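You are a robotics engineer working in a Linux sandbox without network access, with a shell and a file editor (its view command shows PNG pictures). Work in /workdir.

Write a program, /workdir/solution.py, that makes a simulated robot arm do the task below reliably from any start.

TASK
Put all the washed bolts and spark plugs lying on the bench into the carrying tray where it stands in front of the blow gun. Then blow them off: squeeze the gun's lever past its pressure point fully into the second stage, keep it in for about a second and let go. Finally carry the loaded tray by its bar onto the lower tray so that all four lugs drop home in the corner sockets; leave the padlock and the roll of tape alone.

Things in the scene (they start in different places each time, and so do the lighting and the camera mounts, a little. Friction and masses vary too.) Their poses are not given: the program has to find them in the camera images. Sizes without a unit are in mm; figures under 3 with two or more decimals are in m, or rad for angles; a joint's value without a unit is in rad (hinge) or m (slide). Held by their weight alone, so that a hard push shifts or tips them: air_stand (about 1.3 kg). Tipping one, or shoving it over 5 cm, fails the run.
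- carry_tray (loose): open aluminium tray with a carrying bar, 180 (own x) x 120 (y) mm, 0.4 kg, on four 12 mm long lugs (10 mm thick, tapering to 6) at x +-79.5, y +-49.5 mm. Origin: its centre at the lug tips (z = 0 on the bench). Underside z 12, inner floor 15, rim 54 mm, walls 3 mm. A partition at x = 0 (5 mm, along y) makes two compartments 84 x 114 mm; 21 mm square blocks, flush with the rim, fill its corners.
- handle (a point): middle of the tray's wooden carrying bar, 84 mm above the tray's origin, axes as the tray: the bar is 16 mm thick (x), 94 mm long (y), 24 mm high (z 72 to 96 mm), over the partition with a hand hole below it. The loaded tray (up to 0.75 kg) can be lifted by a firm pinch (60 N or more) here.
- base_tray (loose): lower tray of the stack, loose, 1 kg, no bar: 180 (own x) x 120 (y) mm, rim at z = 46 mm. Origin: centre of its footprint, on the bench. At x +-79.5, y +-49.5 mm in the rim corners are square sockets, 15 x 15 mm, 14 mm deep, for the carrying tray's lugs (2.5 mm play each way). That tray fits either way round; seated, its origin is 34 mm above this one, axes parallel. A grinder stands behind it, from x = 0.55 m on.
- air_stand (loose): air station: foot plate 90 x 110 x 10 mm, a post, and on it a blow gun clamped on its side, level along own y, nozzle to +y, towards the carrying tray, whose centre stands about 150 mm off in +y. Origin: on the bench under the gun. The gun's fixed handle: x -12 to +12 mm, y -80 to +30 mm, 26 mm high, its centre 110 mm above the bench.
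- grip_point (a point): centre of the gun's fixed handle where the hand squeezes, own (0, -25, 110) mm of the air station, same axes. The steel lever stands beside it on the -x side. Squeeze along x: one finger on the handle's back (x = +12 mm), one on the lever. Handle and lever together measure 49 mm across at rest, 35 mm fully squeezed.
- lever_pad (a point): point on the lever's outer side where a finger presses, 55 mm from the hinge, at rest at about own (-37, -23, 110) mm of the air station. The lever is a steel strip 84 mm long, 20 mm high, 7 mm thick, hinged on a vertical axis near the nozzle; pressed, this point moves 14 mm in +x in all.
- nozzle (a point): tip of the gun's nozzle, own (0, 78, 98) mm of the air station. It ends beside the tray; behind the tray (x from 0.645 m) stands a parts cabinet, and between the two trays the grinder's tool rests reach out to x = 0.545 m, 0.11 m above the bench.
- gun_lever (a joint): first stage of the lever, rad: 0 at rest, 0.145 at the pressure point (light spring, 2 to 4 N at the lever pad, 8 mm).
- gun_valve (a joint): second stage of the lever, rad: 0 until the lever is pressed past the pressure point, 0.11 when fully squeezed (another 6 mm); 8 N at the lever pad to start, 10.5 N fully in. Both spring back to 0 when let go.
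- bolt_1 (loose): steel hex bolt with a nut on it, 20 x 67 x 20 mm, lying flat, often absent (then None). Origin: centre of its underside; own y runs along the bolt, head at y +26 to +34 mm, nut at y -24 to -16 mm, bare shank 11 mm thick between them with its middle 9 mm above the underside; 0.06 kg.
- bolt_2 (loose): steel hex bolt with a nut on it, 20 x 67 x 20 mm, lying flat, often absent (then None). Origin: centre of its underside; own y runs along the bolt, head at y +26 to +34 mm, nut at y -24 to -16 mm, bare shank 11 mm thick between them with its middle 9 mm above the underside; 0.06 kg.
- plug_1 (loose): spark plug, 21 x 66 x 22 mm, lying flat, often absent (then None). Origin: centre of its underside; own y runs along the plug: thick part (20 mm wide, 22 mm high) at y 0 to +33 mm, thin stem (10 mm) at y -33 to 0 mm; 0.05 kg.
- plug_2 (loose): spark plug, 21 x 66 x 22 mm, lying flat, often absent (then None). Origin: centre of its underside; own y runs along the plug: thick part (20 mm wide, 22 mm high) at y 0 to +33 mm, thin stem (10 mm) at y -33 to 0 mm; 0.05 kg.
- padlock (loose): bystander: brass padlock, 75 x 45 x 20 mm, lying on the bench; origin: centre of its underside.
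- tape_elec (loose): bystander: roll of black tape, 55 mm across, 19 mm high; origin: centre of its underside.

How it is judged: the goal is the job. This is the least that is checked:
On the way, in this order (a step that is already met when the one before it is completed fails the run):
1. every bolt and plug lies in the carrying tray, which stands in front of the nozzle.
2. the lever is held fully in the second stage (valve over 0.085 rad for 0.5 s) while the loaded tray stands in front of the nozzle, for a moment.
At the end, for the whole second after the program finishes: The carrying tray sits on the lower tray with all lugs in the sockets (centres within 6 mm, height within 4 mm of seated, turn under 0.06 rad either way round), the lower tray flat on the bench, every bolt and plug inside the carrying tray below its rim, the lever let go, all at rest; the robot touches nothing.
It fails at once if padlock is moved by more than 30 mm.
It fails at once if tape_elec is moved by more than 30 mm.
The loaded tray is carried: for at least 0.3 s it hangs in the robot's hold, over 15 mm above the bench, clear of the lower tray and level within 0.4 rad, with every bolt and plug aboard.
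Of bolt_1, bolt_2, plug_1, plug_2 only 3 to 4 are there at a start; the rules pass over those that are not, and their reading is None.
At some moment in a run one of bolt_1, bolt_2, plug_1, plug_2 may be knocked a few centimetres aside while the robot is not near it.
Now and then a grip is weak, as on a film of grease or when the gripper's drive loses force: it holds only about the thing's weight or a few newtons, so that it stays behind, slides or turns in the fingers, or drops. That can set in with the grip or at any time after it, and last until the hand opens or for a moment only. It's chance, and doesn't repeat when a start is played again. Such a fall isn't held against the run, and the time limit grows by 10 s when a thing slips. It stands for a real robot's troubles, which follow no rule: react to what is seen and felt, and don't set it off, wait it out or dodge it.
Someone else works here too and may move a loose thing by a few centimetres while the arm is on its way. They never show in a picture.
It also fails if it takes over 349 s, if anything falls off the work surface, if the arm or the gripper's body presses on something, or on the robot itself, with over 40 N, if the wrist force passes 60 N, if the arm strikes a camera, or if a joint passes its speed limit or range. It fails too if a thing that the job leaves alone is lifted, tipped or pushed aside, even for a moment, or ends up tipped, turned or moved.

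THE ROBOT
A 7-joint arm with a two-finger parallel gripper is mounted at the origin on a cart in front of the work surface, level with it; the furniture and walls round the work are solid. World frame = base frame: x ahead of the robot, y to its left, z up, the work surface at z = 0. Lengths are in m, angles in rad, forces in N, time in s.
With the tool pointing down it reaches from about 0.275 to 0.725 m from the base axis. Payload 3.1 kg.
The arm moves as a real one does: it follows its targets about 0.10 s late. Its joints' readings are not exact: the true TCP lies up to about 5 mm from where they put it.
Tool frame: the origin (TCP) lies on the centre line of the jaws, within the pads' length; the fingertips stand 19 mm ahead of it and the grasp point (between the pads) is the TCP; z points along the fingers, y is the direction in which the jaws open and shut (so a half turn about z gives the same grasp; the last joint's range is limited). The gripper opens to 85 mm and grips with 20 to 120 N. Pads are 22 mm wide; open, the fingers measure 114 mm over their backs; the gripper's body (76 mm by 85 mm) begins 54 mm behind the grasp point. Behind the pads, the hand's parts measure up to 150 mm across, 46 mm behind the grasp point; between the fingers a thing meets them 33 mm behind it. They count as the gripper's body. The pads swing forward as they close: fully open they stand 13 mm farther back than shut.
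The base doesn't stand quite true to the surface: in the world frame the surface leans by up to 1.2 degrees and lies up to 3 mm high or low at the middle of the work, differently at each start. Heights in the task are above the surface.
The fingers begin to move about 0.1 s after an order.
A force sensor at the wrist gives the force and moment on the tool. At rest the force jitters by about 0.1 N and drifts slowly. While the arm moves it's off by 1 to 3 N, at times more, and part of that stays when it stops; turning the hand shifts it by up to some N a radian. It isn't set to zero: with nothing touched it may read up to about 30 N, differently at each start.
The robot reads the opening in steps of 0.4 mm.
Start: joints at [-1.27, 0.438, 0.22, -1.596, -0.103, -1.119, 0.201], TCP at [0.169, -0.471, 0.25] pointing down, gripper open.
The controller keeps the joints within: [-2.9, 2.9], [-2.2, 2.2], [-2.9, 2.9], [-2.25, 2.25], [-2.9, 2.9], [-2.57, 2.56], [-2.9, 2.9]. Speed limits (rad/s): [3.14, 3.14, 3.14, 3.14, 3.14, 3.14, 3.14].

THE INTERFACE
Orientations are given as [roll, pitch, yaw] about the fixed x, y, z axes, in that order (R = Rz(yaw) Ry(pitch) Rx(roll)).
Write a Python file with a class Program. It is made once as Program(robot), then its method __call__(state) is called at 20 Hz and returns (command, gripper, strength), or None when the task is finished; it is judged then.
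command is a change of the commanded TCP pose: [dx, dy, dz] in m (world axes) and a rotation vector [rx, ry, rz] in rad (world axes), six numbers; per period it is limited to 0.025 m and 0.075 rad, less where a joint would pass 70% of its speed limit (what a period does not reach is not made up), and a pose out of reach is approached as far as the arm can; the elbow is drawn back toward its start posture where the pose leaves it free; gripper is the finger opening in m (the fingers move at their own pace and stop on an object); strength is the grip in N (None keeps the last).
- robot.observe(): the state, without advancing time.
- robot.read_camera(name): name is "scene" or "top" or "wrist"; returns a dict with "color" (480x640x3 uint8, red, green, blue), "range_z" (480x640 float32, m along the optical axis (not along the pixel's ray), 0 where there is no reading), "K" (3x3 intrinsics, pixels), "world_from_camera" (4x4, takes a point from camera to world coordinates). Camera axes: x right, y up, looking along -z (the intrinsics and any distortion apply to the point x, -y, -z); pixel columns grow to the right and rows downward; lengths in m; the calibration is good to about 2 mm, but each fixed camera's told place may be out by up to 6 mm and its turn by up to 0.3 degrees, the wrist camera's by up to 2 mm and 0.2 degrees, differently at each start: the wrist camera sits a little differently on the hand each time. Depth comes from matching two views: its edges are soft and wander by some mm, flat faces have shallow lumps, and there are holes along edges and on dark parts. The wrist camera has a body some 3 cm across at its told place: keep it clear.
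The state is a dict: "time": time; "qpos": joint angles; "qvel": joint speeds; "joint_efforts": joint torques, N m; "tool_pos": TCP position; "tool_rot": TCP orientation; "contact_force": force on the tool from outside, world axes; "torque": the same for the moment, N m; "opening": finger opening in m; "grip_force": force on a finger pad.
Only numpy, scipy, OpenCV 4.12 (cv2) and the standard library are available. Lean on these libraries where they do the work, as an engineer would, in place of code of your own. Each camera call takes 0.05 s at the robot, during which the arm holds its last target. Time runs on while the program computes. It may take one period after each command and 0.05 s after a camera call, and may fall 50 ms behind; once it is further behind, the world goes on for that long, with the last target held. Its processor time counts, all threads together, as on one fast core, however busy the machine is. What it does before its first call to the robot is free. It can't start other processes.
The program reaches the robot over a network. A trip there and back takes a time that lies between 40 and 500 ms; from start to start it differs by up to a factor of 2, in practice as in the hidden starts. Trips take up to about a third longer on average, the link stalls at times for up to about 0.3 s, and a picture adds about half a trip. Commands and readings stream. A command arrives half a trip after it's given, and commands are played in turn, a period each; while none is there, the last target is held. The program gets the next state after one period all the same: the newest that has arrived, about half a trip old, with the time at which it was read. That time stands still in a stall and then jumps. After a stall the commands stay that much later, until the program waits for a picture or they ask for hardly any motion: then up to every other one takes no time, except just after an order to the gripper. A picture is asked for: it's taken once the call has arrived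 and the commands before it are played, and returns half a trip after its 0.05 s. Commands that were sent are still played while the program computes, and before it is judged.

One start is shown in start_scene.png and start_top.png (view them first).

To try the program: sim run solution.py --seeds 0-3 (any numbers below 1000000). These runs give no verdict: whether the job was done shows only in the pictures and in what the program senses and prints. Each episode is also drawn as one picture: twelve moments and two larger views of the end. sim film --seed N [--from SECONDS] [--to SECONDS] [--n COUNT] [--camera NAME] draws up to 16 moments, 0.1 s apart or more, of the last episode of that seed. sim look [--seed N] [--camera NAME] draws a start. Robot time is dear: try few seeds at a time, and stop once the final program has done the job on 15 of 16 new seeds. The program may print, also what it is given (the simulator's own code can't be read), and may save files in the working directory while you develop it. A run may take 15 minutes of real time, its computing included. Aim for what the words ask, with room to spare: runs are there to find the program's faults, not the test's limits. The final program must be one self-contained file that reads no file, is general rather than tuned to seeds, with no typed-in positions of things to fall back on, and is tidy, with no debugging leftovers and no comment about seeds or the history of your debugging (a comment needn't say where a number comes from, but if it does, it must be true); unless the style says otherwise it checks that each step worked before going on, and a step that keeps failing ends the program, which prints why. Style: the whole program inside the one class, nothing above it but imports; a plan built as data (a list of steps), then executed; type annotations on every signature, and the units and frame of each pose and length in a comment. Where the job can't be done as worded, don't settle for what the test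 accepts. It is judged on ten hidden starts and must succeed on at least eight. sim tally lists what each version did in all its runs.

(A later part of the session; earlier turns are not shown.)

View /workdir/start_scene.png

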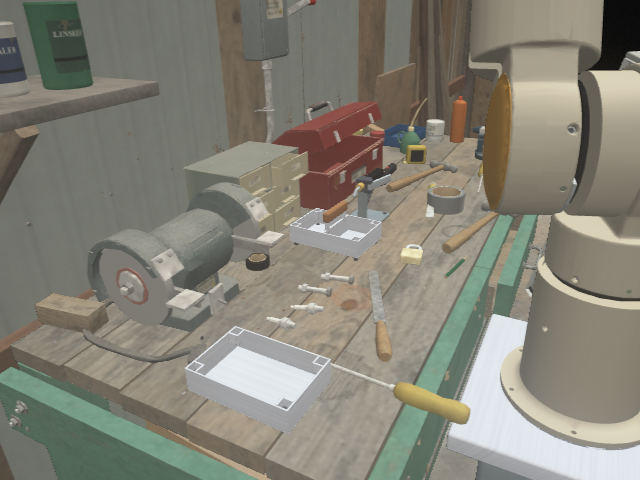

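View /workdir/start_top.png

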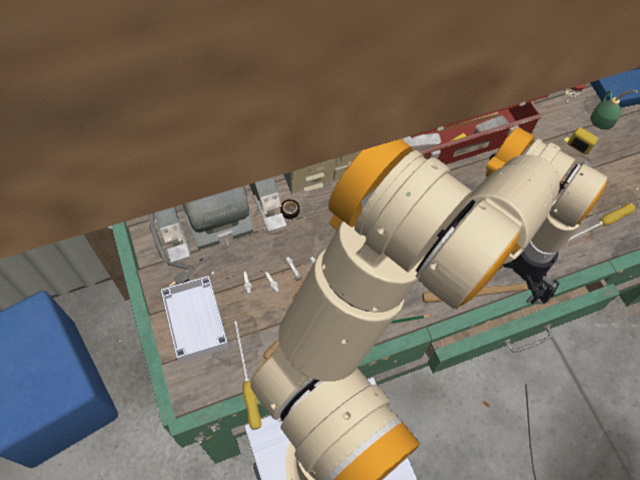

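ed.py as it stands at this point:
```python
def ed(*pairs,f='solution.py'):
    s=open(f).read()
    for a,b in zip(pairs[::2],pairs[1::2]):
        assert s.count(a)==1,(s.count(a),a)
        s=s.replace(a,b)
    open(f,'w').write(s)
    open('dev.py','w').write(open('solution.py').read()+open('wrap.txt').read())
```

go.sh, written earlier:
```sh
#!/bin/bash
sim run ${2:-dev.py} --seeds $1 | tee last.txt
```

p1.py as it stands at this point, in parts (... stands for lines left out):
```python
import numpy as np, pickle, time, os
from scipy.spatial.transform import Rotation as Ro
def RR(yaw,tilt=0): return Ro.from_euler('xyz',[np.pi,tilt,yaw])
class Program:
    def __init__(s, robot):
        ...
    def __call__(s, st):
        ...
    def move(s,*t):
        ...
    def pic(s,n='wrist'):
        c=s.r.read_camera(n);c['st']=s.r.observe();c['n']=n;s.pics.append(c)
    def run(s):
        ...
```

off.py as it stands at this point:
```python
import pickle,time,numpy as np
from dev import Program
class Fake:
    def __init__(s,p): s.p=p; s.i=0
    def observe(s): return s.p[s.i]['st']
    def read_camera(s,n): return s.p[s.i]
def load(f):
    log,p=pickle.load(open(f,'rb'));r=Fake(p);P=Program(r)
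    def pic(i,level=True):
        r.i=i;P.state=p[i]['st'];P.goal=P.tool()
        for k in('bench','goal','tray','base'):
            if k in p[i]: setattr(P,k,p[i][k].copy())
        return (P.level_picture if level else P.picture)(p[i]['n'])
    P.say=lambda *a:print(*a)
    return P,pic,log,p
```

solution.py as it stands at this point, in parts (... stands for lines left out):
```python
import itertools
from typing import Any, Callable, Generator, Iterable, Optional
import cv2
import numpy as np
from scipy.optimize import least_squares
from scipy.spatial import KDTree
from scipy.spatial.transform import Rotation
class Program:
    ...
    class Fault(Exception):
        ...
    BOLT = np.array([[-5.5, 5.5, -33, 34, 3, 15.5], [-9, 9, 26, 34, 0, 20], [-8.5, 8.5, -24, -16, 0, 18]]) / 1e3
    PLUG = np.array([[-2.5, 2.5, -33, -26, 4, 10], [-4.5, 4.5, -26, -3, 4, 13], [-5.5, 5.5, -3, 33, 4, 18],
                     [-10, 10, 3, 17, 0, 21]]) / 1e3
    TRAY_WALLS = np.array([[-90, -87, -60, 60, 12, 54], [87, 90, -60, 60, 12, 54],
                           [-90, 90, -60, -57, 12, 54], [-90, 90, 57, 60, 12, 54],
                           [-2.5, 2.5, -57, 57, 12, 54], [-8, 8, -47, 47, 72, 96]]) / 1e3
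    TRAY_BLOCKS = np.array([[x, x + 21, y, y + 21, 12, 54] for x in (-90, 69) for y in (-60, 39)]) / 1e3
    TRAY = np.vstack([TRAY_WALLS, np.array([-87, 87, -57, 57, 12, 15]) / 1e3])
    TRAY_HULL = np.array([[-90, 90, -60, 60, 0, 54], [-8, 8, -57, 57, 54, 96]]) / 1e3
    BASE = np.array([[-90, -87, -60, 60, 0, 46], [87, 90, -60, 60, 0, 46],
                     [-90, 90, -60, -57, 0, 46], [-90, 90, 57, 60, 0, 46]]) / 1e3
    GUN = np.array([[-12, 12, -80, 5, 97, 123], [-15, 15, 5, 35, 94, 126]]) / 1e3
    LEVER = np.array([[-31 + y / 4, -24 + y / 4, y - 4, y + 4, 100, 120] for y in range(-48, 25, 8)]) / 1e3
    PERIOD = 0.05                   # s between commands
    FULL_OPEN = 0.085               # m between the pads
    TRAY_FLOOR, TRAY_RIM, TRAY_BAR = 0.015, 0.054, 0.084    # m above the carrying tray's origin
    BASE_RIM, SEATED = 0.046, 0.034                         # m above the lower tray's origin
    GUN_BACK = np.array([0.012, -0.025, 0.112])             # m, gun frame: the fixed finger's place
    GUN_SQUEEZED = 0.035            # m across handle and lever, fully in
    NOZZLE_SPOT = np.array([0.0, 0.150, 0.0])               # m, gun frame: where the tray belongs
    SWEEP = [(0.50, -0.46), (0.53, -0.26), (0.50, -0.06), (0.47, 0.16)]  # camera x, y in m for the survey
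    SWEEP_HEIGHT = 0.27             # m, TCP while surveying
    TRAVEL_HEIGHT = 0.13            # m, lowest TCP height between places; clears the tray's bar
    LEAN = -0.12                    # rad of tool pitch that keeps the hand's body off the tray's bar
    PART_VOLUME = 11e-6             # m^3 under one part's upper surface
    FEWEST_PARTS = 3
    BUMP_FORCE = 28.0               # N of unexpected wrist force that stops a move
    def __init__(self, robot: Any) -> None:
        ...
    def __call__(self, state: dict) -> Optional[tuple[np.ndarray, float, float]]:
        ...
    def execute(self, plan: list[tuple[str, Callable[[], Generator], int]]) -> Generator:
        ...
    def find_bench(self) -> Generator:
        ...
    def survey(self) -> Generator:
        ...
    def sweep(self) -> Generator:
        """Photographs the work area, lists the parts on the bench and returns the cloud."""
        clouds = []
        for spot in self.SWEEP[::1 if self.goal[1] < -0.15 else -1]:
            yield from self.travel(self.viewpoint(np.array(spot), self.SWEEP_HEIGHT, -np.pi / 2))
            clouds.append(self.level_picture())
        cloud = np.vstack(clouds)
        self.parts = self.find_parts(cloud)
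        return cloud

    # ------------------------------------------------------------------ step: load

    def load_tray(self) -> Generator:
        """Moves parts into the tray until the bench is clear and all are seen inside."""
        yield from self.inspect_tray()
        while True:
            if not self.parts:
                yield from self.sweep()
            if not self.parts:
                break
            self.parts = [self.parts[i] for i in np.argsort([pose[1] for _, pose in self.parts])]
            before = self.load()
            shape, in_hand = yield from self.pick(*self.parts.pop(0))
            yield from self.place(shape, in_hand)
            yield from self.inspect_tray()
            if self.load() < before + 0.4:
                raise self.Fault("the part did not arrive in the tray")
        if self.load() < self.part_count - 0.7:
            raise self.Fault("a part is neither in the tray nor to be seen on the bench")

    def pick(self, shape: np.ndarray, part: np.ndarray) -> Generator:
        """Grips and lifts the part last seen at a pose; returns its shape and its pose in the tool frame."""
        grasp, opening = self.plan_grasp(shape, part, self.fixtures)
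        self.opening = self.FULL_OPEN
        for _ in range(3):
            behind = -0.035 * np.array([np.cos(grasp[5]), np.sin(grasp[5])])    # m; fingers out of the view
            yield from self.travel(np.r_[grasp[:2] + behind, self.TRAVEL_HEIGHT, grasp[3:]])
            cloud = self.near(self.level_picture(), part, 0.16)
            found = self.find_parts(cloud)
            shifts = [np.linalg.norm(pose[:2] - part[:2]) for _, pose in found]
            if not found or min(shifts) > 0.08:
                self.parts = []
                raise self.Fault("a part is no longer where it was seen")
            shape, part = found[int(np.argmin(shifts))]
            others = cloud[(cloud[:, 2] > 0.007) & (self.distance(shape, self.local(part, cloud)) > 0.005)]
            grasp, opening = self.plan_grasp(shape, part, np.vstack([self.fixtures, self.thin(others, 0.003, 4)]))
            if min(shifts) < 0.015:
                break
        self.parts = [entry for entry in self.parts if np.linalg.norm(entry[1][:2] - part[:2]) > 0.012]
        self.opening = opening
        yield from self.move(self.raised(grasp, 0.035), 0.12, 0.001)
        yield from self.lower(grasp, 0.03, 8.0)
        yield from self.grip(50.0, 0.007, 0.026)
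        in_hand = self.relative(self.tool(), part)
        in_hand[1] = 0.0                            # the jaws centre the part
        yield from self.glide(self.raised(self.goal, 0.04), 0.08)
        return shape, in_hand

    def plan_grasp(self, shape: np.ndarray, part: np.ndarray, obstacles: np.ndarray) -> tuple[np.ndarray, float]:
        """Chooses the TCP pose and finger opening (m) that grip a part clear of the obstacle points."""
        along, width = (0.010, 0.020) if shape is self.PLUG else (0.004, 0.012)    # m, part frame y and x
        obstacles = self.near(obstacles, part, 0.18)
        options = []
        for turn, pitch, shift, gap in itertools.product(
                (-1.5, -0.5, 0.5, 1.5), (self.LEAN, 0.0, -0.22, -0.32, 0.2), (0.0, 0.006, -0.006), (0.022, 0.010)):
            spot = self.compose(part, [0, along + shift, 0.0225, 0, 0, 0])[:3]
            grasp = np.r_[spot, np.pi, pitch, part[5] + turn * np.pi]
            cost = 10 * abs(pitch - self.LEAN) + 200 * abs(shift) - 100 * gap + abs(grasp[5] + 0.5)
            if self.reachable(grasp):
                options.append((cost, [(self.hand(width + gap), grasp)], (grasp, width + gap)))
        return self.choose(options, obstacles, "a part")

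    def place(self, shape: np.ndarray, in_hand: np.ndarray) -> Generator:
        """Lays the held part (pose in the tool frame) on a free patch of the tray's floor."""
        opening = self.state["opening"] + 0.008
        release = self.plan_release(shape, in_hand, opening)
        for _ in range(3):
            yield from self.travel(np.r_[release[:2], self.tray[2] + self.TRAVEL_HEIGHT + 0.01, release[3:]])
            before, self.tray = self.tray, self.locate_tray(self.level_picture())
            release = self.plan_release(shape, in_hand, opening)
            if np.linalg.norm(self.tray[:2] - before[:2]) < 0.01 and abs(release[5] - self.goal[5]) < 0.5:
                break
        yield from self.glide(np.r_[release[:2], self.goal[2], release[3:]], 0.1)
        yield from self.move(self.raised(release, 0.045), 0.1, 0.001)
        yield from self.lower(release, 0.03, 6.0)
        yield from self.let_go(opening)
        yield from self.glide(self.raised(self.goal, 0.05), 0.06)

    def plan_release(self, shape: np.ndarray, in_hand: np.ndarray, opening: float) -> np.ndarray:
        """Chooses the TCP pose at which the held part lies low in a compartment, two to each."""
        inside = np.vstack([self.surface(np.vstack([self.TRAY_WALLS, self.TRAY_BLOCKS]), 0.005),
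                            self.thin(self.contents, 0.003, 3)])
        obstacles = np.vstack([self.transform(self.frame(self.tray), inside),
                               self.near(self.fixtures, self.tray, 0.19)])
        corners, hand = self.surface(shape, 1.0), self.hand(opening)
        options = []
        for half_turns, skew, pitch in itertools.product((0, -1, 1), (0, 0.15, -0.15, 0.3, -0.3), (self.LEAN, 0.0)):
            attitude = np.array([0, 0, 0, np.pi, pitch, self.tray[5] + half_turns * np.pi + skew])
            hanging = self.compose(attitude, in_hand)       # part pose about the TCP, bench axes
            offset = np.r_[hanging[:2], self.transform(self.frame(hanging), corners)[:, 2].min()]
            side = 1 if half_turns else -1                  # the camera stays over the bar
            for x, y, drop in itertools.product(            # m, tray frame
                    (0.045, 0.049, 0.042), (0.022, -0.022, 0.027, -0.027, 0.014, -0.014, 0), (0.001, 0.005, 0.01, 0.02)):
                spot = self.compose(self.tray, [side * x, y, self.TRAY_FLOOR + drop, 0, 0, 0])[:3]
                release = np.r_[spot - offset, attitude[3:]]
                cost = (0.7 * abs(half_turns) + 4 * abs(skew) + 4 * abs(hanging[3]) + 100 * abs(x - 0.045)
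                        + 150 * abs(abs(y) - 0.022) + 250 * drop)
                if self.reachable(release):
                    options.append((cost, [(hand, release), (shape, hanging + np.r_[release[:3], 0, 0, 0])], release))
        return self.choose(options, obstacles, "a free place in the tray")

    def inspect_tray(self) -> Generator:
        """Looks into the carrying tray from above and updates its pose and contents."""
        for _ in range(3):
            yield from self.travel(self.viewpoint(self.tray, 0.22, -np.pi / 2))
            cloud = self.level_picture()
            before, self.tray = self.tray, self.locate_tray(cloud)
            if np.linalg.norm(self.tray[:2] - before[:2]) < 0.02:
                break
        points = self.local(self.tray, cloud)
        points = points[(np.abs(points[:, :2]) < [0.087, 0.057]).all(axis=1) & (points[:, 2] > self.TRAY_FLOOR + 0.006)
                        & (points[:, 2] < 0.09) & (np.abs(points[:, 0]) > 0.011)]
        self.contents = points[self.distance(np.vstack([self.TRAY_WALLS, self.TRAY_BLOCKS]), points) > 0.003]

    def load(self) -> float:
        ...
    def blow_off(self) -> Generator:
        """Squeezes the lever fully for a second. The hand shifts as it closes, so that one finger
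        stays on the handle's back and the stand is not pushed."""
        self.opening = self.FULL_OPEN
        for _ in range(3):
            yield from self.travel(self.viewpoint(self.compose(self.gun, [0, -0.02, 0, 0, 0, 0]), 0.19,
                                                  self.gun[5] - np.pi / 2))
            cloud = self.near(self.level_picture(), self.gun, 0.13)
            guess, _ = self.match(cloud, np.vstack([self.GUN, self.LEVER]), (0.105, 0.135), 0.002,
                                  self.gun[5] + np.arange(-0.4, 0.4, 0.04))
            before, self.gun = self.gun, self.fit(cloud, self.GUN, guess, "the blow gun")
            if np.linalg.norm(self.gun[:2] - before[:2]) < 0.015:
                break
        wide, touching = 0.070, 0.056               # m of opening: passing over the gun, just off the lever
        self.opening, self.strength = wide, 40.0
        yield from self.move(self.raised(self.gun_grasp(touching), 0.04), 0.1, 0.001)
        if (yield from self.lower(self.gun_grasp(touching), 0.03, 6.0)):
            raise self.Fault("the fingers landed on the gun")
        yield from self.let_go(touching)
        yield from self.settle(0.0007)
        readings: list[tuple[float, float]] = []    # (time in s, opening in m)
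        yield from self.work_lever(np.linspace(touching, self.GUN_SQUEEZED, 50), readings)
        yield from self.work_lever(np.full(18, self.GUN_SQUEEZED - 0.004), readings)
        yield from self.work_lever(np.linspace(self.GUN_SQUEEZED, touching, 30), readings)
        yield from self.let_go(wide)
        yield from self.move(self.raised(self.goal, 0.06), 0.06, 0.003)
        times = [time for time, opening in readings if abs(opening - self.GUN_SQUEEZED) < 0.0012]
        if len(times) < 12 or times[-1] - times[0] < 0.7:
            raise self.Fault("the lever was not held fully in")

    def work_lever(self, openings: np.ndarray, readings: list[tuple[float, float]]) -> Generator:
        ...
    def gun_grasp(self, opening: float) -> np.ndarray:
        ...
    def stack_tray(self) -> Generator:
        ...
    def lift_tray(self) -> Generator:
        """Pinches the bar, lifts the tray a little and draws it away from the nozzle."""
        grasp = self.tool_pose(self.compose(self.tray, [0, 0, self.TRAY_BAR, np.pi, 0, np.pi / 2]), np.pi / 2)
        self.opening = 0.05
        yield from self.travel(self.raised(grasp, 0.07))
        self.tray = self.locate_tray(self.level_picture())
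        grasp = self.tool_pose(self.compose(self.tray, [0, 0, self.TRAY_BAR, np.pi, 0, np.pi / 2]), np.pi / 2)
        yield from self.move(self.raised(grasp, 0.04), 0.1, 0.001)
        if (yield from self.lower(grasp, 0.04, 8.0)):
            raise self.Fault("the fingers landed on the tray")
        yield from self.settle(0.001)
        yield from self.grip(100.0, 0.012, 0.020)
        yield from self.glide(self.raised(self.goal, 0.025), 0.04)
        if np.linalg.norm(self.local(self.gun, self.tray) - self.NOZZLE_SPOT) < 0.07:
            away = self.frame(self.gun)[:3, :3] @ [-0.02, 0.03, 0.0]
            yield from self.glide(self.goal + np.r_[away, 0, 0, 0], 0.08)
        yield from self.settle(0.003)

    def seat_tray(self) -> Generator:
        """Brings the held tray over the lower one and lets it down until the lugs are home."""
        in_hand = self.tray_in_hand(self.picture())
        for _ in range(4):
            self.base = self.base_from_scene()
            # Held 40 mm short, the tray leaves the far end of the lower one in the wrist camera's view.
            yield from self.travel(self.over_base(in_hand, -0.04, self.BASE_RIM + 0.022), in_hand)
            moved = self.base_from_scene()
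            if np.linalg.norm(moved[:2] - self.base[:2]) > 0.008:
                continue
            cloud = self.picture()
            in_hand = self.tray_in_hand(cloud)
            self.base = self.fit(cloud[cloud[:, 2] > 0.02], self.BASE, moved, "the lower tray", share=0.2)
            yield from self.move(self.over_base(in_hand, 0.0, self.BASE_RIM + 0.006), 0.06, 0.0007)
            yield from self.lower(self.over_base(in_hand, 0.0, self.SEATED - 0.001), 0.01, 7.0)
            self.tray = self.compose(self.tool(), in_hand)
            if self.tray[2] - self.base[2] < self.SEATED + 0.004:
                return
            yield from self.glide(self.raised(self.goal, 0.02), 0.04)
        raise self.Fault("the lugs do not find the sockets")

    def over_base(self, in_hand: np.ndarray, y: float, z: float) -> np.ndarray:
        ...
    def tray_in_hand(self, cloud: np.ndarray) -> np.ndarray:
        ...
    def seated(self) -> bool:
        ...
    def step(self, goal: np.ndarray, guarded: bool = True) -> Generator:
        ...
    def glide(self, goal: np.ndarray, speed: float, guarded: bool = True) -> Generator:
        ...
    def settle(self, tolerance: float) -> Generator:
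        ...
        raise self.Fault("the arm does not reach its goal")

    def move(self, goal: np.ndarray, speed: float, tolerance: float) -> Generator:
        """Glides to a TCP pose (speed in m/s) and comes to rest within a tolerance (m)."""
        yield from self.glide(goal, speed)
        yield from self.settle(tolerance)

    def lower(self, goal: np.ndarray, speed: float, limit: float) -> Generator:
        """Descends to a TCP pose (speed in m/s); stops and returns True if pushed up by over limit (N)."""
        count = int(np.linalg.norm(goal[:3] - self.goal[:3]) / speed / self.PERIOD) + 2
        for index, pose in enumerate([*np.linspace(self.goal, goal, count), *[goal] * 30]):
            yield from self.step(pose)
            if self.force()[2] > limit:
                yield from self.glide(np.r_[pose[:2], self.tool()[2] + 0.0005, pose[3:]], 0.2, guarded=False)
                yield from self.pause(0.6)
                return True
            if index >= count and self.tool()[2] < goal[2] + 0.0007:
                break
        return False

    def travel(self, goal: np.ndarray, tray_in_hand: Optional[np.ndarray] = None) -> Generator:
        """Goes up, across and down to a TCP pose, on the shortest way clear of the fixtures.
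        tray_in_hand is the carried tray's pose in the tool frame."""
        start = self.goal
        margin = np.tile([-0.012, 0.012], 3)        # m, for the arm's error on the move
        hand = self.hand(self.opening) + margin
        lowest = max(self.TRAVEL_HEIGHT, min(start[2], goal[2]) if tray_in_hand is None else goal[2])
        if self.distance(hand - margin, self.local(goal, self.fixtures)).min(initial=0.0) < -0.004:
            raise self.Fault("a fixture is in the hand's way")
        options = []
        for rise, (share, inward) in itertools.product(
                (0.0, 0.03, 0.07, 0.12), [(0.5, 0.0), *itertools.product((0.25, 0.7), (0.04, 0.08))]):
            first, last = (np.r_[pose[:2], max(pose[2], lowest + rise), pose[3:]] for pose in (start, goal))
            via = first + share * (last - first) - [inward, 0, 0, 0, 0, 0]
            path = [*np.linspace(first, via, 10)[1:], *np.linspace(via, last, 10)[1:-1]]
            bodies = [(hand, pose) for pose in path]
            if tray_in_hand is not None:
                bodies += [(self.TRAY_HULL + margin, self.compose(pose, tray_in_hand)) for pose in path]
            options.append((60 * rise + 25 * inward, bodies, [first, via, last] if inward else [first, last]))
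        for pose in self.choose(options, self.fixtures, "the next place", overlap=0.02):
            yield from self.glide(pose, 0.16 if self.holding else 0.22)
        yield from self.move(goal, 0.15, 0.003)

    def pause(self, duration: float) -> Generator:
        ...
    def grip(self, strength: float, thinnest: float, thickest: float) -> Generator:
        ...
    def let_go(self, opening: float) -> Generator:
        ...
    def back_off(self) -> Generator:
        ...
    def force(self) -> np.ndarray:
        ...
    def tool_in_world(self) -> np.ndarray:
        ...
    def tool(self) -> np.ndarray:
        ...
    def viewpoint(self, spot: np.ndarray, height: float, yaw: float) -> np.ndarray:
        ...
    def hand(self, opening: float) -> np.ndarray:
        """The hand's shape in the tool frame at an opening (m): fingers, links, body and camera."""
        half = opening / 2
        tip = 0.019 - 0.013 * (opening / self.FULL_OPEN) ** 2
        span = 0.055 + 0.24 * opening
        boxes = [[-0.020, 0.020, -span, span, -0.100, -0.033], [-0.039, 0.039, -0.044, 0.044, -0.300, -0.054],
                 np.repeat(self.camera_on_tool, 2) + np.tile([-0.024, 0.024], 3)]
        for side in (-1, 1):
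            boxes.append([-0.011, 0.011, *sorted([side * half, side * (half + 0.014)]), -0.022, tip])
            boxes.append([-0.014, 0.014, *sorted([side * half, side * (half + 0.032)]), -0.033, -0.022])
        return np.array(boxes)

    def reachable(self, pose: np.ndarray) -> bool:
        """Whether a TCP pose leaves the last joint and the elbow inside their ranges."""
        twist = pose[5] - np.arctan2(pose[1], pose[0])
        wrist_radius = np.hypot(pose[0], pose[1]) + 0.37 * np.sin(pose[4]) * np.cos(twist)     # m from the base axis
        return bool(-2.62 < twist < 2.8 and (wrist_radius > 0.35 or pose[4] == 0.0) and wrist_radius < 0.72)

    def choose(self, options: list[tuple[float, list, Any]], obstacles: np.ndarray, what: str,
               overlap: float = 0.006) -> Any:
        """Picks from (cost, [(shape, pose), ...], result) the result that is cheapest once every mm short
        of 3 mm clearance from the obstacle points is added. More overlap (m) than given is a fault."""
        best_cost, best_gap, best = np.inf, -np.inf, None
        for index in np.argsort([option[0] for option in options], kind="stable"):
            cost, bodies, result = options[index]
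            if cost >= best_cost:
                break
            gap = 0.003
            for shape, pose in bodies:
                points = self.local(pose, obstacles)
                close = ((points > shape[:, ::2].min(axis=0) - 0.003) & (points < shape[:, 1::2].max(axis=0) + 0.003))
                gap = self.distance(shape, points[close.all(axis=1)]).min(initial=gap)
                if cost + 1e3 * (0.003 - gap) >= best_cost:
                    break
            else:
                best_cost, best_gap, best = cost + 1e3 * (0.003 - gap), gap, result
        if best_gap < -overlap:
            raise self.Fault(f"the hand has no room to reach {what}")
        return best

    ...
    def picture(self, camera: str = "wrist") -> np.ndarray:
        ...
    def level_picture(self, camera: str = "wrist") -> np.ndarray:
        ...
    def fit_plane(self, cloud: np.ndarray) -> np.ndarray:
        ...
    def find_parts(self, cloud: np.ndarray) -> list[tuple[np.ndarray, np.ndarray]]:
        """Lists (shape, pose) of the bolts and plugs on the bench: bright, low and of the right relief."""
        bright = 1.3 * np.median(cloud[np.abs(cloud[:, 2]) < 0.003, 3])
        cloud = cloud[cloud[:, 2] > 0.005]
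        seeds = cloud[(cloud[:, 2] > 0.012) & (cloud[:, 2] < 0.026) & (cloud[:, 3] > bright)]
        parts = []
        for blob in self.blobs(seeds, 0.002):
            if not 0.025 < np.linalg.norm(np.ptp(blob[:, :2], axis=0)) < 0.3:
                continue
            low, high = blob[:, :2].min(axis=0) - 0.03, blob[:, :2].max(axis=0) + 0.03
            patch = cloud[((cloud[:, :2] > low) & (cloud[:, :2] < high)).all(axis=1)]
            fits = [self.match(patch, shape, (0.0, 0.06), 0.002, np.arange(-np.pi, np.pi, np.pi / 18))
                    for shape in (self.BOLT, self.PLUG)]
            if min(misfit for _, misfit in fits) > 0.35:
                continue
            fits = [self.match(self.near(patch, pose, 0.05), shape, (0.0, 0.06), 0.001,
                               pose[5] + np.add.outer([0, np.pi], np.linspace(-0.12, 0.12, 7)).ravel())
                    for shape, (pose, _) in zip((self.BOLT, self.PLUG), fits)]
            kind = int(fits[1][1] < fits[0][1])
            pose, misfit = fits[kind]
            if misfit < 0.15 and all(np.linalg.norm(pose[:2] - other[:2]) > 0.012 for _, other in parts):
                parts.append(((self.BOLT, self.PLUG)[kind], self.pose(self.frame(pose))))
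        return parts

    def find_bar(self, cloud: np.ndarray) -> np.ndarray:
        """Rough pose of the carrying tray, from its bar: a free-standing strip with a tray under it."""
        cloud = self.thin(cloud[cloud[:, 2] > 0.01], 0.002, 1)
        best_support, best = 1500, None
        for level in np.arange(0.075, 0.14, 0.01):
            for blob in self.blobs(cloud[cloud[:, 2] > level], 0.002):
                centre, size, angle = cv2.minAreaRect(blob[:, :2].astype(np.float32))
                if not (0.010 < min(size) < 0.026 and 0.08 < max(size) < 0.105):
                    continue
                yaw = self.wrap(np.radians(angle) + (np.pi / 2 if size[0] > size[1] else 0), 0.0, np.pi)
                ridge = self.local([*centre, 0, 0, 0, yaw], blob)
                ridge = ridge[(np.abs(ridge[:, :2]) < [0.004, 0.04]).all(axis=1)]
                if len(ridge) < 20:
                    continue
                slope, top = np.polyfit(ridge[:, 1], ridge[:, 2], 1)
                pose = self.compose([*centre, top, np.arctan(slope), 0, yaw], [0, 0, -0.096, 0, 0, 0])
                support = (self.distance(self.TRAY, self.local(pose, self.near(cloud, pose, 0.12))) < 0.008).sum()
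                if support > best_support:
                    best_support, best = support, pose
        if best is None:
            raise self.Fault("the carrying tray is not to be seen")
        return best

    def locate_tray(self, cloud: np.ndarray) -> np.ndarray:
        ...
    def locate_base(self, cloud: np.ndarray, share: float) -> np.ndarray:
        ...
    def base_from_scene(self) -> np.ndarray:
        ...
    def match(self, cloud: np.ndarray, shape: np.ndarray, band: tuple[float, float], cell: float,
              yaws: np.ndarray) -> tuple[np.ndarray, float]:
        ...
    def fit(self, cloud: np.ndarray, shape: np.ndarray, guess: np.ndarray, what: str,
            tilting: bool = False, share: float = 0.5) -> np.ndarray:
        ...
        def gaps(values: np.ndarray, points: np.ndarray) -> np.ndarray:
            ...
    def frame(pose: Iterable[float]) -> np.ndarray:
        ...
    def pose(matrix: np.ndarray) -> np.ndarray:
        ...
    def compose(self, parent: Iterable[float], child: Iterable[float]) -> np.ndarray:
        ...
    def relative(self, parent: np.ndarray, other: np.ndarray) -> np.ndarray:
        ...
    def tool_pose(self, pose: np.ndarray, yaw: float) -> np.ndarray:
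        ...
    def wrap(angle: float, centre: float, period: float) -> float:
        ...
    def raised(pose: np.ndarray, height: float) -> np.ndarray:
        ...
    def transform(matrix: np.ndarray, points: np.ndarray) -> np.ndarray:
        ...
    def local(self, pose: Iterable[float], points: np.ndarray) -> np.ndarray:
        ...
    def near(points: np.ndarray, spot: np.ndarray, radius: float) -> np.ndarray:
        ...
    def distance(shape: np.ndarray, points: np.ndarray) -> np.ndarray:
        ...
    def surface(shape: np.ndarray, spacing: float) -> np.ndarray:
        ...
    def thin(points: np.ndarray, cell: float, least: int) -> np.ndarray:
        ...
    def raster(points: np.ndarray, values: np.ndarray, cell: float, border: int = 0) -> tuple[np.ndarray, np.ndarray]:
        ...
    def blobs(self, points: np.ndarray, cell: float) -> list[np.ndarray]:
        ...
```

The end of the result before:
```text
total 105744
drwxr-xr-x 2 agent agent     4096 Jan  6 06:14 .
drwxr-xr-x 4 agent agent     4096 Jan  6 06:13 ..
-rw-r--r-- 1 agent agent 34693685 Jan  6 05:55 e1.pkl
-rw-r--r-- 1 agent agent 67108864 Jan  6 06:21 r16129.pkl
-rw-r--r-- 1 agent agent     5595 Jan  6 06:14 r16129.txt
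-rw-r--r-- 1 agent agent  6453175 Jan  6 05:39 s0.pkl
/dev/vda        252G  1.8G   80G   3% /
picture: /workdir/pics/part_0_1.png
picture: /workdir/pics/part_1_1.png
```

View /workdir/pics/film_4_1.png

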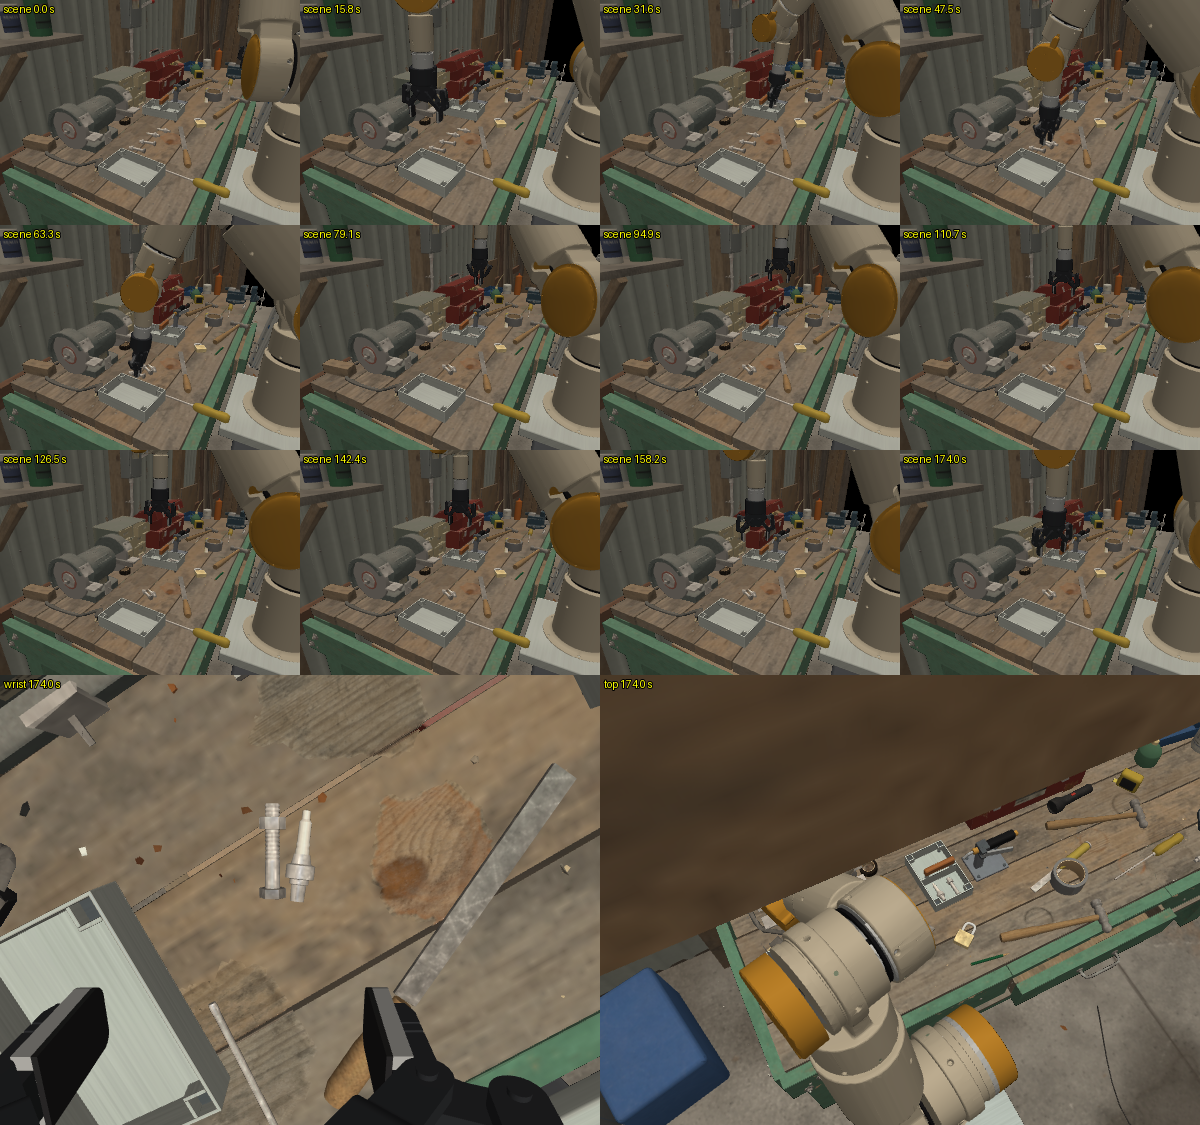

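```bash
cd /workdir; rm d/r*; cat >> ed.py <<'E'
def between(a,b,new,f='solution.py'):
    s=open(f).read();i=s.index(a);j=s.index(b,i);ed(s[i:j],new,f=f)
E
python3 - <<'E'
from ed import *
between('    def load_tray','    def place(','''    def load_tray(self) -> Generator:
        """Moves parts into the tray until the bench is clear and all are seen inside."""
        yield from self.inspect_tray()
        for _ in range(4 * self.part_count):
            if not self.parts:
                yield from self.sweep()
            if not self.parts:
                break
            before = self.load()
            shape, part, obstacles = yield from self.approach(*self.parts.pop(0))
            grasp = self.plan_grasp(shape, part, obstacles)
            if grasp is None:
                yield from self.set_aside(shape, part, obstacles)
                continue
            in_hand = yield from self.pick(part, *grasp)
            yield from self.place(shape, in_hand)
            yield from self.inspect_tray()
            if self.load() < before + 0.4:
                raise self.Fault("the part did not arrive in the tray")
        if self.parts or self.load() < self.part_count - 0.7:
            raise self.Fault("a part is missing from the tray")

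    def approach(self, shape: np.ndarray, part: np.ndarray) -> Generator:
        """Hovers over the part last seen at a pose; returns its shape, its pose and the points round it."""
        self.opening, obstacles = self.FULL_OPEN, self.fixtures
        for _ in range(3):
            grasp = self.plan_grasp(shape, part, obstacles)
            hover = self.viewpoint(part, 0.2, -np.pi / 2)
            if grasp is not None:                   # 35 mm back, so that the fingers do not hide the part
                hover = np.r_[self.compose(grasp[0], [-0.035, 0, 0, 0, 0, 0])[:2], self.TRAVEL_HEIGHT, grasp[0][3:]]
            yield from self.travel(hover)
            cloud = self.near(self.level_picture(), part, 0.18)
            found = self.find_parts(cloud)
            shifts = [np.linalg.norm(pose[:2] - part[:2]) for _, pose in found]
            if not found:
                self.parts = []
                raise self.Fault("a part is no longer where it was seen")
            shape, part = found.pop(int(np.argmin(shifts)))
            others = cloud[(cloud[:, 2] > 0.007) & (self.distance(shape, self.local(part, cloud)) > 0.004)]
            obstacles = np.vstack([self.fixtures, self.thin(others, 0.003, 4), *(
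                self.transform(self.frame(pose), self.surface(self.hull(kind), 0.005)) for kind, pose in found)])
            if min(shifts) < 0.015:
                break
        self.parts = [entry for entry in self.parts if np.linalg.norm(entry[1][:2] - part[:2]) > 0.012]
        return shape, part, obstacles

    def plan_grasp(self, shape: np.ndarray, part: np.ndarray, obstacles: np.ndarray,
                   lengthwise: bool = False) -> Optional[tuple[np.ndarray, float, float]]:
        """Chooses (TCP pose, finger opening in m, gripped width in m) to grip a part across its middle,
        or end to end, clear of the obstacle points. None if there is no room."""
        along, width = (0.010, 0.020) if shape is self.PLUG else (0.004, 0.011)    # m, part frame y and x
        if lengthwise:
            along, width = 0.0, 0.067
        options = []
        for half_turns, pitch, shift, gap in itertools.product(
                range(-2, 3), (self.LEAN, 0.0, -0.22, -0.32, 0.2), (0.0, 0.004, -0.004, 0.008, -0.008), (0.022, 0.012)):
            height = self.fingertip(width) + 0.003 + 0.008 * abs(pitch)
            spot = [shift, along, height] if lengthwise else [0, along + shift, height]
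            yaw = part[5] + np.pi * (half_turns if lengthwise else half_turns + 0.5)
            grasp = np.r_[self.transform(self.frame(part), np.array(spot)), np.pi, pitch, yaw]
            opening = min(max(width, 0.016) + gap, self.FULL_OPEN)
            cost = 10 * abs(pitch - self.LEAN) + 200 * abs(shift) - 100 * gap + abs(yaw + 0.5)
            if self.reachable(grasp):
                bodies = [(self.hand(opening), grasp), (self.hand(opening), self.raised(grasp, 0.04))]
                options.append((cost, bodies, (grasp, opening, width)))
        return self.choose(options, self.near(obstacles, part, 0.18), 0.0005)

    def pick(self, part: np.ndarray, grasp: np.ndarray, opening: float, width: float) -> Generator:
        """Carries out a planned grasp and lifts the part; returns the part's pose in the tool frame."""
        self.opening = opening
        yield from self.glide(np.r_[grasp[:2], self.goal[2], grasp[3:]], 0.12)
        yield from self.move(self.raised(grasp, 0.025), 0.12, 0.001)
        if (yield from self.lower(grasp)) and self.goal[2] > grasp[2] + 0.004:
            raise self.Fault("the fingers landed on something beside the part")
        yield from self.grip(50.0, width - 0.004, width + 0.012)
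        in_hand = self.relative(self.tool(), part)
        in_hand[1] = 0.0                            # the jaws centre the part
        yield from self.glide(self.raised(self.goal, 0.03), 0.08)
        return in_hand

    def set_aside(self, shape: np.ndarray, part: np.ndarray, obstacles: np.ndarray) -> Generator:
        """Takes a hemmed-in part by its ends and lays it down nearby where the fingers fit beside it."""
        grasp = self.plan_grasp(shape, part, obstacles, lengthwise=True)
        room = np.array([[-0.036, 0.036, -0.036, 0.036, 0.0, 0.06]])        # m, part frame
        shifts = [np.array([x, y, 0, 0, 0, 0]) for x, y in itertools.product(np.linspace(-0.06, 0.06, 13), repeat=2)]
        shift = None if grasp is None else self.choose(
            [(100 * np.linalg.norm(shift) + 30 * shift[0], [(room, part + shift), (self.hand(grasp[1]), grasp[0] + shift)],
              shift) for shift in shifts], obstacles, 0.0)
        if shift is None:
            self.parts.append((shape, part))        # it may come free once its neighbours are gone
            raise self.Fault("the fingers have no room round a part")
        yield from self.pick(part, *grasp)
        yield from self.glide(self.goal + shift, 0.08)
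        yield from self.move(self.raised(grasp[0] + shift, 0.01), 0.05, 0.002)
        yield from self.lower(self.raised(grasp[0] + shift, 0.001))
        yield from self.let_go(grasp[1])
        self.parts.insert(0, (shape, part + shift))

    def hull(self, shape: np.ndarray) -> np.ndarray:
        """The room a part takes up: a plug's thick half counts at its full size throughout."""
        return np.vstack([shape, [-0.010, 0.010, 0.0, 0.033, 0.0, 0.022]]) if shape is self.PLUG else shape

''')
ed('''        return self.choose(options, obstacles, "a free place in the tray")
''','''        release = self.choose(options, obstacles, -0.001)
        if release is None:
            raise self.Fault("there is no free place in the tray")
        return release
''',
"yield from self.place(shape, in_hand)","yield from self.place(self.hull(shape), in_hand)",
"self.lower(release, 0.03, 6.0)","self.lower(release)",
"self.raised(release, 0.045)","self.raised(release, 0.042)",
"self.lower(self.gun_grasp(touching), 0.03, 6.0)","self.lower(self.gun_grasp(touching))",
"self.raised(self.gun_grasp(touching), 0.04)","self.raised(self.gun_grasp(touching), 0.03)",
"self.lower(grasp, 0.04, 8.0)","self.lower(grasp)",
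"self.SEATED - 0.001), 0.01, 7.0)","self.SEATED - 0.001), 0.007, 6.0)",
"def lower(self, goal: np.ndarray, speed: float, limit: float)","def lower(self, goal: np.ndarray, speed: float = 0.012, limit: float = 5.0)",
'''        for pose in self.choose(options, self.fixtures, "the next place", overlap=0.02):
''','''        route = self.choose(options, self.fixtures, -0.014)
        if route is None:
            raise self.Fault("there is no clear way to the next place")
        for pose in route:
''',
'''obstacles: np.ndarray, what: str,
               overlap: float = 0.006) -> Any:''','''obstacles: np.ndarray, least: float) -> Any:''',
"More overlap (m) than given is a fault.","None if its clearance is under least (m).",
'''        if best_gap < -overlap:
            raise self.Fault(f"the hand has no room to reach {what}")
        return best
''','''        return best if best_gap >= least else None
''',
'''        half = opening / 2
        tip = 0.019 - 0.013 * (opening / self.FULL_OPEN) ** 2
        span = 0.055 + 0.24 * opening
        boxes = [[-0.020, 0.020, -span, span, -0.100, -0.033], [-0.039, 0.039, -0.044, 0.044, -0.300, -0.054],
''','''        half, tip, span = opening / 2, self.fingertip(opening), 0.055 + 0.24 * opening
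        boxes = [[-0.020, 0.020, -span, span, -0.085, -0.033], [-0.039, 0.039, -0.044, 0.044, -0.300, -0.054],
''',
'''    def reachable(''','''    def fingertip(self, opening: float) -> float:
        """How far (m) the fingertips stand ahead of the TCP at an opening (m)."""
        return 0.019 - 0.013 * (opening / self.FULL_OPEN) ** 2.3

    def reachable(''',
"self.parts = self.find_parts(cloud)\n","parts = self.find_parts(cloud)\n        self.parts = [parts[index] for index in np.argsort([pose[1] for _, pose in parts])]\n")
between('        cloud = cloud[cloud[:, 2] > 0.005]\n','    def find_bar','''        cloud = cloud[cloud[:, 2] > 0.005]
        blobs = self.blobs(cloud[(cloud[:, 2] > 0.012) & (cloud[:, 2] < 0.026) & (cloud[:, 3] > bright)], 0.002)
        parts = []
        while blobs:
            blob = blobs.pop()
            if not 0.025 < np.linalg.norm(np.ptp(blob[:, :2], axis=0)) < 0.35:
                continue
            low, high = blob[:, :2].min(axis=0) - 0.03, blob[:, :2].max(axis=0) + 0.03
            patch = cloud[((cloud[:, :2] > low) & (cloud[:, :2] < high)).all(axis=1)]
            fits = [self.match(patch, shape, (0.0, 0.06), 0.002, np.arange(-np.pi, np.pi, np.pi / 18))
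                    for shape in (self.BOLT, self.PLUG)]
            if min(misfit for _, misfit in fits) > 0.4:
                continue
            fits = [self.match(self.near(patch, pose, 0.05), shape, (0.0, 0.06), 0.001,
                               pose[5] + np.add.outer([0, np.pi], np.linspace(-0.12, 0.12, 7)).ravel())
                    for shape, (pose, _) in zip((self.BOLT, self.PLUG), fits)]
            kind = int(fits[1][1] < fits[0][1])
            shape, (pose, misfit) = (self.BOLT, self.PLUG)[kind], fits[kind]
            if misfit < 0.16:                       # what is left of the blob may be a part that touches this one
                parts.append((shape, self.pose(self.frame(pose))))
                cloud, blob = (points[self.distance(shape, self.local(pose, points)) > 0.003] for points in (cloud, blob))
                blobs += self.blobs(blob, 0.002)
        return parts

''')
between("        c=s.r.read_camera(n)","class Program","""        c=s.r.read_camera(n); _pk.dump(dict(c,n=n,st=s.r.observe(),bench=s.p.bench.copy(),goal=s.p.goal.copy(),tray=s.p.tray.copy(),base=s.p.base.copy()),open('d/%s_%d.pic'%(s.p.tag,len(s.pics)),'wb')) if not hasattr(s.r,'fake') else 0; s.pics.append(0); return c
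""",f='wrap.txt')
between("    def choose","    def inspect_tray","""    def choose(s,o,ob,least):
        t=_t.process_time();r=super().choose(o,ob,least);t=_t.process_time()-t
        if r is None: s.say('choose none',least); return r
        b=[x for x in o if x[2] is r][0]; g=min(s.distance(sh,s.local(p,ob)).min(initial=1) for sh,p in b[1]) if least>-.01 or b[0]>0 else 1
        if g<1: s.say('choose',least,'cost %.1f gap %.1f cpu %.2f'%(b[0],g*1e3,t),b[1][0][1]*1e3)
        return r
""",f='wrap.txt')
ed("(s.log,s.robot.pics)","s.log",f='wrap.txt')
ed("class Fake:\n","class Fake:\n    fake=1\n","    log,p=pickle.load(open(f,'rb'));","    import glob\n    log=pickle.load(open(f'd/r{f}.pkl','rb'));p=[pickle.load(open(f'd/{f}_{i}.pic','rb')) for i in range(len(glob.glob(f'd/{f}_*.pic')))];",f='off.py')
E
./go.sh 1; cat $(ls -t d/r*.txt | head -1)
```

```text
seed 1: ran (207.13 s, 10.62 s of it while the program computed)
  peaks (forces smoothed over 0.04 s; joint_speed as a share of its limit): {'wrist_N': 12.53, 'joint_speed': 0.4}; upsets: ['plug_1 knocked at 38.7 s']
  printed:
    tag 16129
      0.7 s  find the bench: done
     15.2 s  survey the bench: done
    141.3 s  load the tray: done
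    158.3 s  blow off the parts: the lever was not held fully in
    173.1 s  blow off the parts: the lever was not held fully in
    188.1 s  blow off the parts: the lever was not held fully in
    203.4 s  blow off the parts: the lever was not held fully in
    Stopped: could not blow off the parts in 4 attempts.
seed 1 drawn, picture: /workdir/pics/film_5_1.png
1 run
11.0 p5 parts [('B', [485, 46, 1610]), ('P', [480, -79, 1436]), ('B', [471, -14, 1705]), ('P', [454, -133, 1436])] [0.247, 0.26, 0.248, 0.29, 0.242, 0.267, 0.41, 0.31, 0.078, 0.235, 0.362, 0.061, 0.061, 0.316, 0.363, 0.031, 0.274, 0.26, 0.268, 0.37]
11.0 p5 match 8 [ 426.1  177.6    0.     0.     0.  -120.8] 0.094
11.0 p5 fit the lower tray [ 426.6  177.2    0.1    0.     0.  -101. ] d [ 0.5 -0.4  0.1  0.   0.  19.8] share 1.00
11.0 p5 match 12 [ 507.7 -432.7    0.     0.     0.     8.4] 0.113
14.8 p6 match 8 [ 426.6  177.5    0.     0.     0.  -120.8] 0.105
14.8 p6 fit the lower tray [ 426.5  177.3    0.2    0.     0.  -100.7] d [-0.1 -0.2  0.2  0.   0.  20.1] share 1.00
15.2 p7 match 8 [ 428.1  176.8    0.     0.     0.  -120.8] 0.132
15.2 p7 fit the lower tray [427.1 178.5  -1.8   0.    0.  -92.9] d [-1.1  1.8 -1.8  0.   0.  27.9] share 0.98
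18.3 p8 fit the carrying tray [ 524.8 -290.5    0.6   -3.     3.4   22. ] d [-0.1  1.   0.3 -1.1  3.4 -5.5] share 0.86
18.3 p8 load 0.00 top 23.4 tray in gun [ 18.4 142.    0.6  -3.    3.4  13.6]
18.3 p8 choose 0.0005 cost -1.8 gap 59.6 cpu 0.00 [ 445.  -132.4   22.5 3141.6 -120.  -134.5]
21.9 p9 parts [('P', [478, -81, 1436]), ('B', [469, -15, 1745]), ('P', [452, -134, 1436])] [0.384, 0.062, 0.084, 0.342, 0.398, 0.059, 0.268, 0.238]
21.9 p9 choose 0.0005 cost -1.8 gap 10.8 cpu 0.00 [ 442.6 -132.7   22.5 3141.6 -120.  -134.5]
26.9 p9 lower False [ 0.3 -0.1  0.5] [-0.1  0.3  0.4]
27.6 p9 grip 18.3 49 [-0.5  0.1  2.6]
28.2 p9 choose -0.001 cost 0.6 gap 5.1 cpu 0.00 [ 473.7 -269.6   39.4 3141.6 -120.    22. ]
30.8 p10 match 6 [ 522.7 -290.8    0.     0.     0.    22. ] 0.094
30.8 p10 fit the carrying tray [ 523.  -291.5    0.5   -2.7    2.    23.3] d [ 0.3 -0.7 -0.1 -2.7  2.   1.4] share 0.59
30.8 p10 choose -0.001 cost 0.6 gap 5.1 cpu 0.00 [ 471.8 -270.6   39.2 3141.6 -120.    23.3]
36.3 p10 lower False [ 0.3 -0.1  0.5] [-0.  -0.1 -0.1]
42.2 p11 fit the carrying tray [ 525.  -290.5    0.6   -3.3    2.4   25.1] d [-0.1  1.4  0.4 -0.4  2.4 -4.5] share 0.86
42.2 p11 load 0.93 top 37.9 tray in gun [ 18.5 142.    0.6  -3.3   2.4  16.7]
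42.2 p11 choose 0.0005 cost -1.8 gap 16.3 cpu 0.00 [ 470.4  -78.6   22.5 3141.6 -120.  -134.5]
45.3 p12 parts [('B', [483, 43, 1610]), ('B', [468, -3, 1261]), ('P', [453, -18, 1356])] [0.069, 0.349, 0.059, 0.061, 0.402, 0.058, 0.264, 0.203]
45.3 p12 choose none 0.0005
48.6 p13 parts [('B', [485, 45, 1610]), ('B', [470, -2, 1261]), ('P', [454, -16, 1356])] [0.087, 0.277, 0.059, 0.068, 0.389, 0.069, 0.314, 0.242]
48.6 p13 choose none 0.0005
48.6 p13 choose 0.0005 cost 0.7 gap 5.4 cpu 0.00 [  453.3   -24.4    15.4  3141.6  -120.  -1785.3]
48.6 p13 choose 0.0 cost 3.0 gap 6.8 cpu 0.01 [ 435.   -46.6    0.     0.     0.  1356.3]
53.8 p13 lower False [ 0.3 -0.   0.5] [ 0.1 -0.1 -0.3]
54.5 p13 grip 63.5 53 [ 0.7 -0.2 10.5]
57.8 p13 lower False [ 0.1 -0.2  0.4] [0.3 0.  0. ]
58.2 p13 choose 0.0005 cost -1.9 gap 35.2 cpu 0.00 [ 425.2  -44.4   22.5 3141.6 -120.  -214.5]
61.8 p14 parts [('B', [482, 43, 1610]), ('B', [468, -3, 1261]), ('P', [433, -46, 1356])] [0.073, 0.287, 0.045, 0.29, 0.392, 0.043, 0.249, 0.24]
61.8 p14 choose 0.0005 cost -1.9 gap 8.4 cpu 0.00 [ 423.7  -44.2   22.5 3141.6 -120.  -214.5]
66.8 p14 lower False [ 0.3 -0.1  0.5] [0.2 0.3 0. ]
67.5 p14 grip 18.3 49 [ 0.2 -0.2  2.2]
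68.0 p14 choose -0.001 cost 0.3 gap 2.4 cpu 0.00 [ 472.  -313.8   39.5 3141.6 -120.    25.1]
71.4 p15 fit the carrying tray [ 523.2 -291.6    0.9   -0.2    0.2   24.3] d [-0.5  0.5  0.2  1.   0.2 -1.7] share 0.59
71.4 p15 choose -0.001 cost 0.3 gap 2.5 cpu 0.00 [ 470.2 -314.9   39.6 3141.6 -120.    24.3]
76.9 p15 lower False [ 0.3 -0.1  0.6] [ 0.4  0.  -0.4]
82.5 p16 fit the carrying tray [ 524.7 -290.4    0.6   -2.4    3.2   20.8] d [-0.3  0.4  0.3 -2.   3.2 -1.6] share 0.86
82.5 p16 load 1.97 top 37.6 tray in gun [ 18.2 142.1   0.6  -2.4   3.2  12.4]
82.5 p16 choose 0.0005 cost -1.6 gap 16.0 cpu 0.00 [ 468.   -14.7   22.8 3141.6 -120.   134.5]
86.3 p17 parts [('B', [482, 44, 1610]), ('B', [468, -2, 1261])] [0.047, 0.257, 0.051, 0.289, 0.304, 0.201]
86.3 p17 choose 0.0005 cost -2.0 gap 5.1 cpu 0.00 [ 465.    -1.6   22.8 3141.6 -120.  -309.1]
91.0 p17 lower False [ 0.3 -0.1  0.5] [-0.3 -0.  -0.5]
91.8 p17 grip 8.8 50 [-1.4  0.   5.9]
92.4 p17 choose -0.001 cost 1.6 gap 3.0 cpu 0.03 [  572.2  -267.     39.6  3141.6  -120.  -2970.8]
92.4 p17 choose -0.014 cost 1.0 gap 26.0 cpu 0.01 [ 463.5   -9.   130.3 3141.6 -120.  -383. ]
97.9 p18 fit the carrying tray [ 526.1 -292.     0.9   -5.5    4.2   22.6] d [ 0.3 -0.3  0.2  1.9  4.2  6.2] share 0.63
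97.9 p18 choose -0.001 cost 1.3 gap 4.5 cpu 0.02 [  571.6  -312.9    40.1  3141.6  -120.  -3119. ]
103.8 p18 lower False [0.5 0.2 0.4] [-0.4 -0.2  0.1]
108.1 p19 fit the carrying tray [ 523.8 -290.7    0.6   -3.     2.6   18.7] d [-0.1  0.7  0.3  0.8  2.6 11.2] share 0.86
108.1 p19 load 2.94 top 37.6 tray in gun [ 17.3 141.9   0.6  -3.    2.6  10.3]
108.1 p19 choose 0.0005 cost -1.7 gap 33.4 cpu 0.00 [ 481.2   46.    22.8 3141.6 -120.    40. ]
112.4 p20 parts [('B', [482, 45, 1610])] [0.04, 0.265]
112.4 p20 choose 0.0005 cost -1.7 gap 8.4 cpu 0.00 [ 478.8   45.3   22.8 3141.6 -120.    40. ]
117.0 p20 lower False [ 0.3 -0.1  0.5] [0.2 0.2 0.1]
117.8 p20 grip 8.8 49 [-0.5  0.2  3. ]
118.4 p20 choose -0.001 cost 1.6 gap 3.0 cpu 0.03 [  571.1  -267.3    39.6  3141.6  -120.  -2972.9]
118.4 p20 choose -0.014 cost 1.0 gap 13.1 cpu 0.01 [ 477.    36.6  130.3 3141.6 -120.   -43.7]
124.2 p21 match 6 [ 524.6 -289.6    0.     0.     0.    18.7] 0.071
124.2 p21 fit the carrying tray [ 525.  -292.1    0.8   -4.2    4.1   18.6] d [ 0.4 -2.4  0.2 -4.2  4.1 -0.1] share 0.62
124.2 p21 choose -0.001 cost 1.6 gap 3.0 cpu 0.03 [  572.4  -268.7    39.7  3141.6  -120.  -2973. ]
129.7 p21 lower False [ 0.3 -0.1  0.6] [-0.2  0.1 -0.5]
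134.1 p22 fit the carrying tray [ 523.8 -290.6    0.6   -2.3    1.4   19.1] d [ 0.5 -0.   0.3  1.1  1.4 16. ] share 0.86
134.1 p22 load 3.95 top 37.8 tray in gun [ 17.3 141.9   0.6  -2.3   1.4  10.7]
141.3 p26 parts [] [0.251, 0.274, 0.274, 0.26, 0.237, 0.26, 0.38, 0.247, 0.272, 0.257, 0.283, 0.398]
146.2 p27 match 12 [ 510.4 -434.     0.     0.     0.     8.4] 0.106
146.2 p27 fit the blow gun [ 507.3 -434.2    0.8    0.     0.    20. ] d [-3.1 -0.2  0.8  0.   0.  11.6] share 1.00
150.3 p27 lower False [ 0.3 -0.1  0.1] [ 0.1  0.1 -0.1]
161.6 p28 match 12 [ 508.  -432.3    0.     0.     0.    20. ] 0.097
161.6 p28 fit the blow gun [ 505.3 -432.7    0.8    0.     0.    54.1] d [-2.7 -0.5  0.8  0.   0.  34.1] share 1.00
165.7 p28 lower False [0.4 0.1 0.4] [-0.1 -0.1  0.2]
176.5 p29 match 12 [ 505.3 -433.1    0.     0.     0.    94.1] 0.094
176.5 p29 fit the blow gun [ 503.4 -432.3    0.8    0.     0.    92.2] d [-1.9  0.8  0.8  0.   0.  -1.9] share 1.00
180.5 p29 lower False [ 0.3 -0.   0.5] [-0.1  0.   0.3]
191.6 p30 match 12 [ 503.7 -430.6    0.     0.     0.    92.2] 0.101
191.6 p30 fit the blow gun [ 501.5 -432.     0.8    0.     0.   120. ] d [-2.2 -1.3  0.8  0.   0.  27.9] share 1.00
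195.6 p30 lower False [ 0.4 -0.   0.6] [ 0.5  0.2 -0.5]
```

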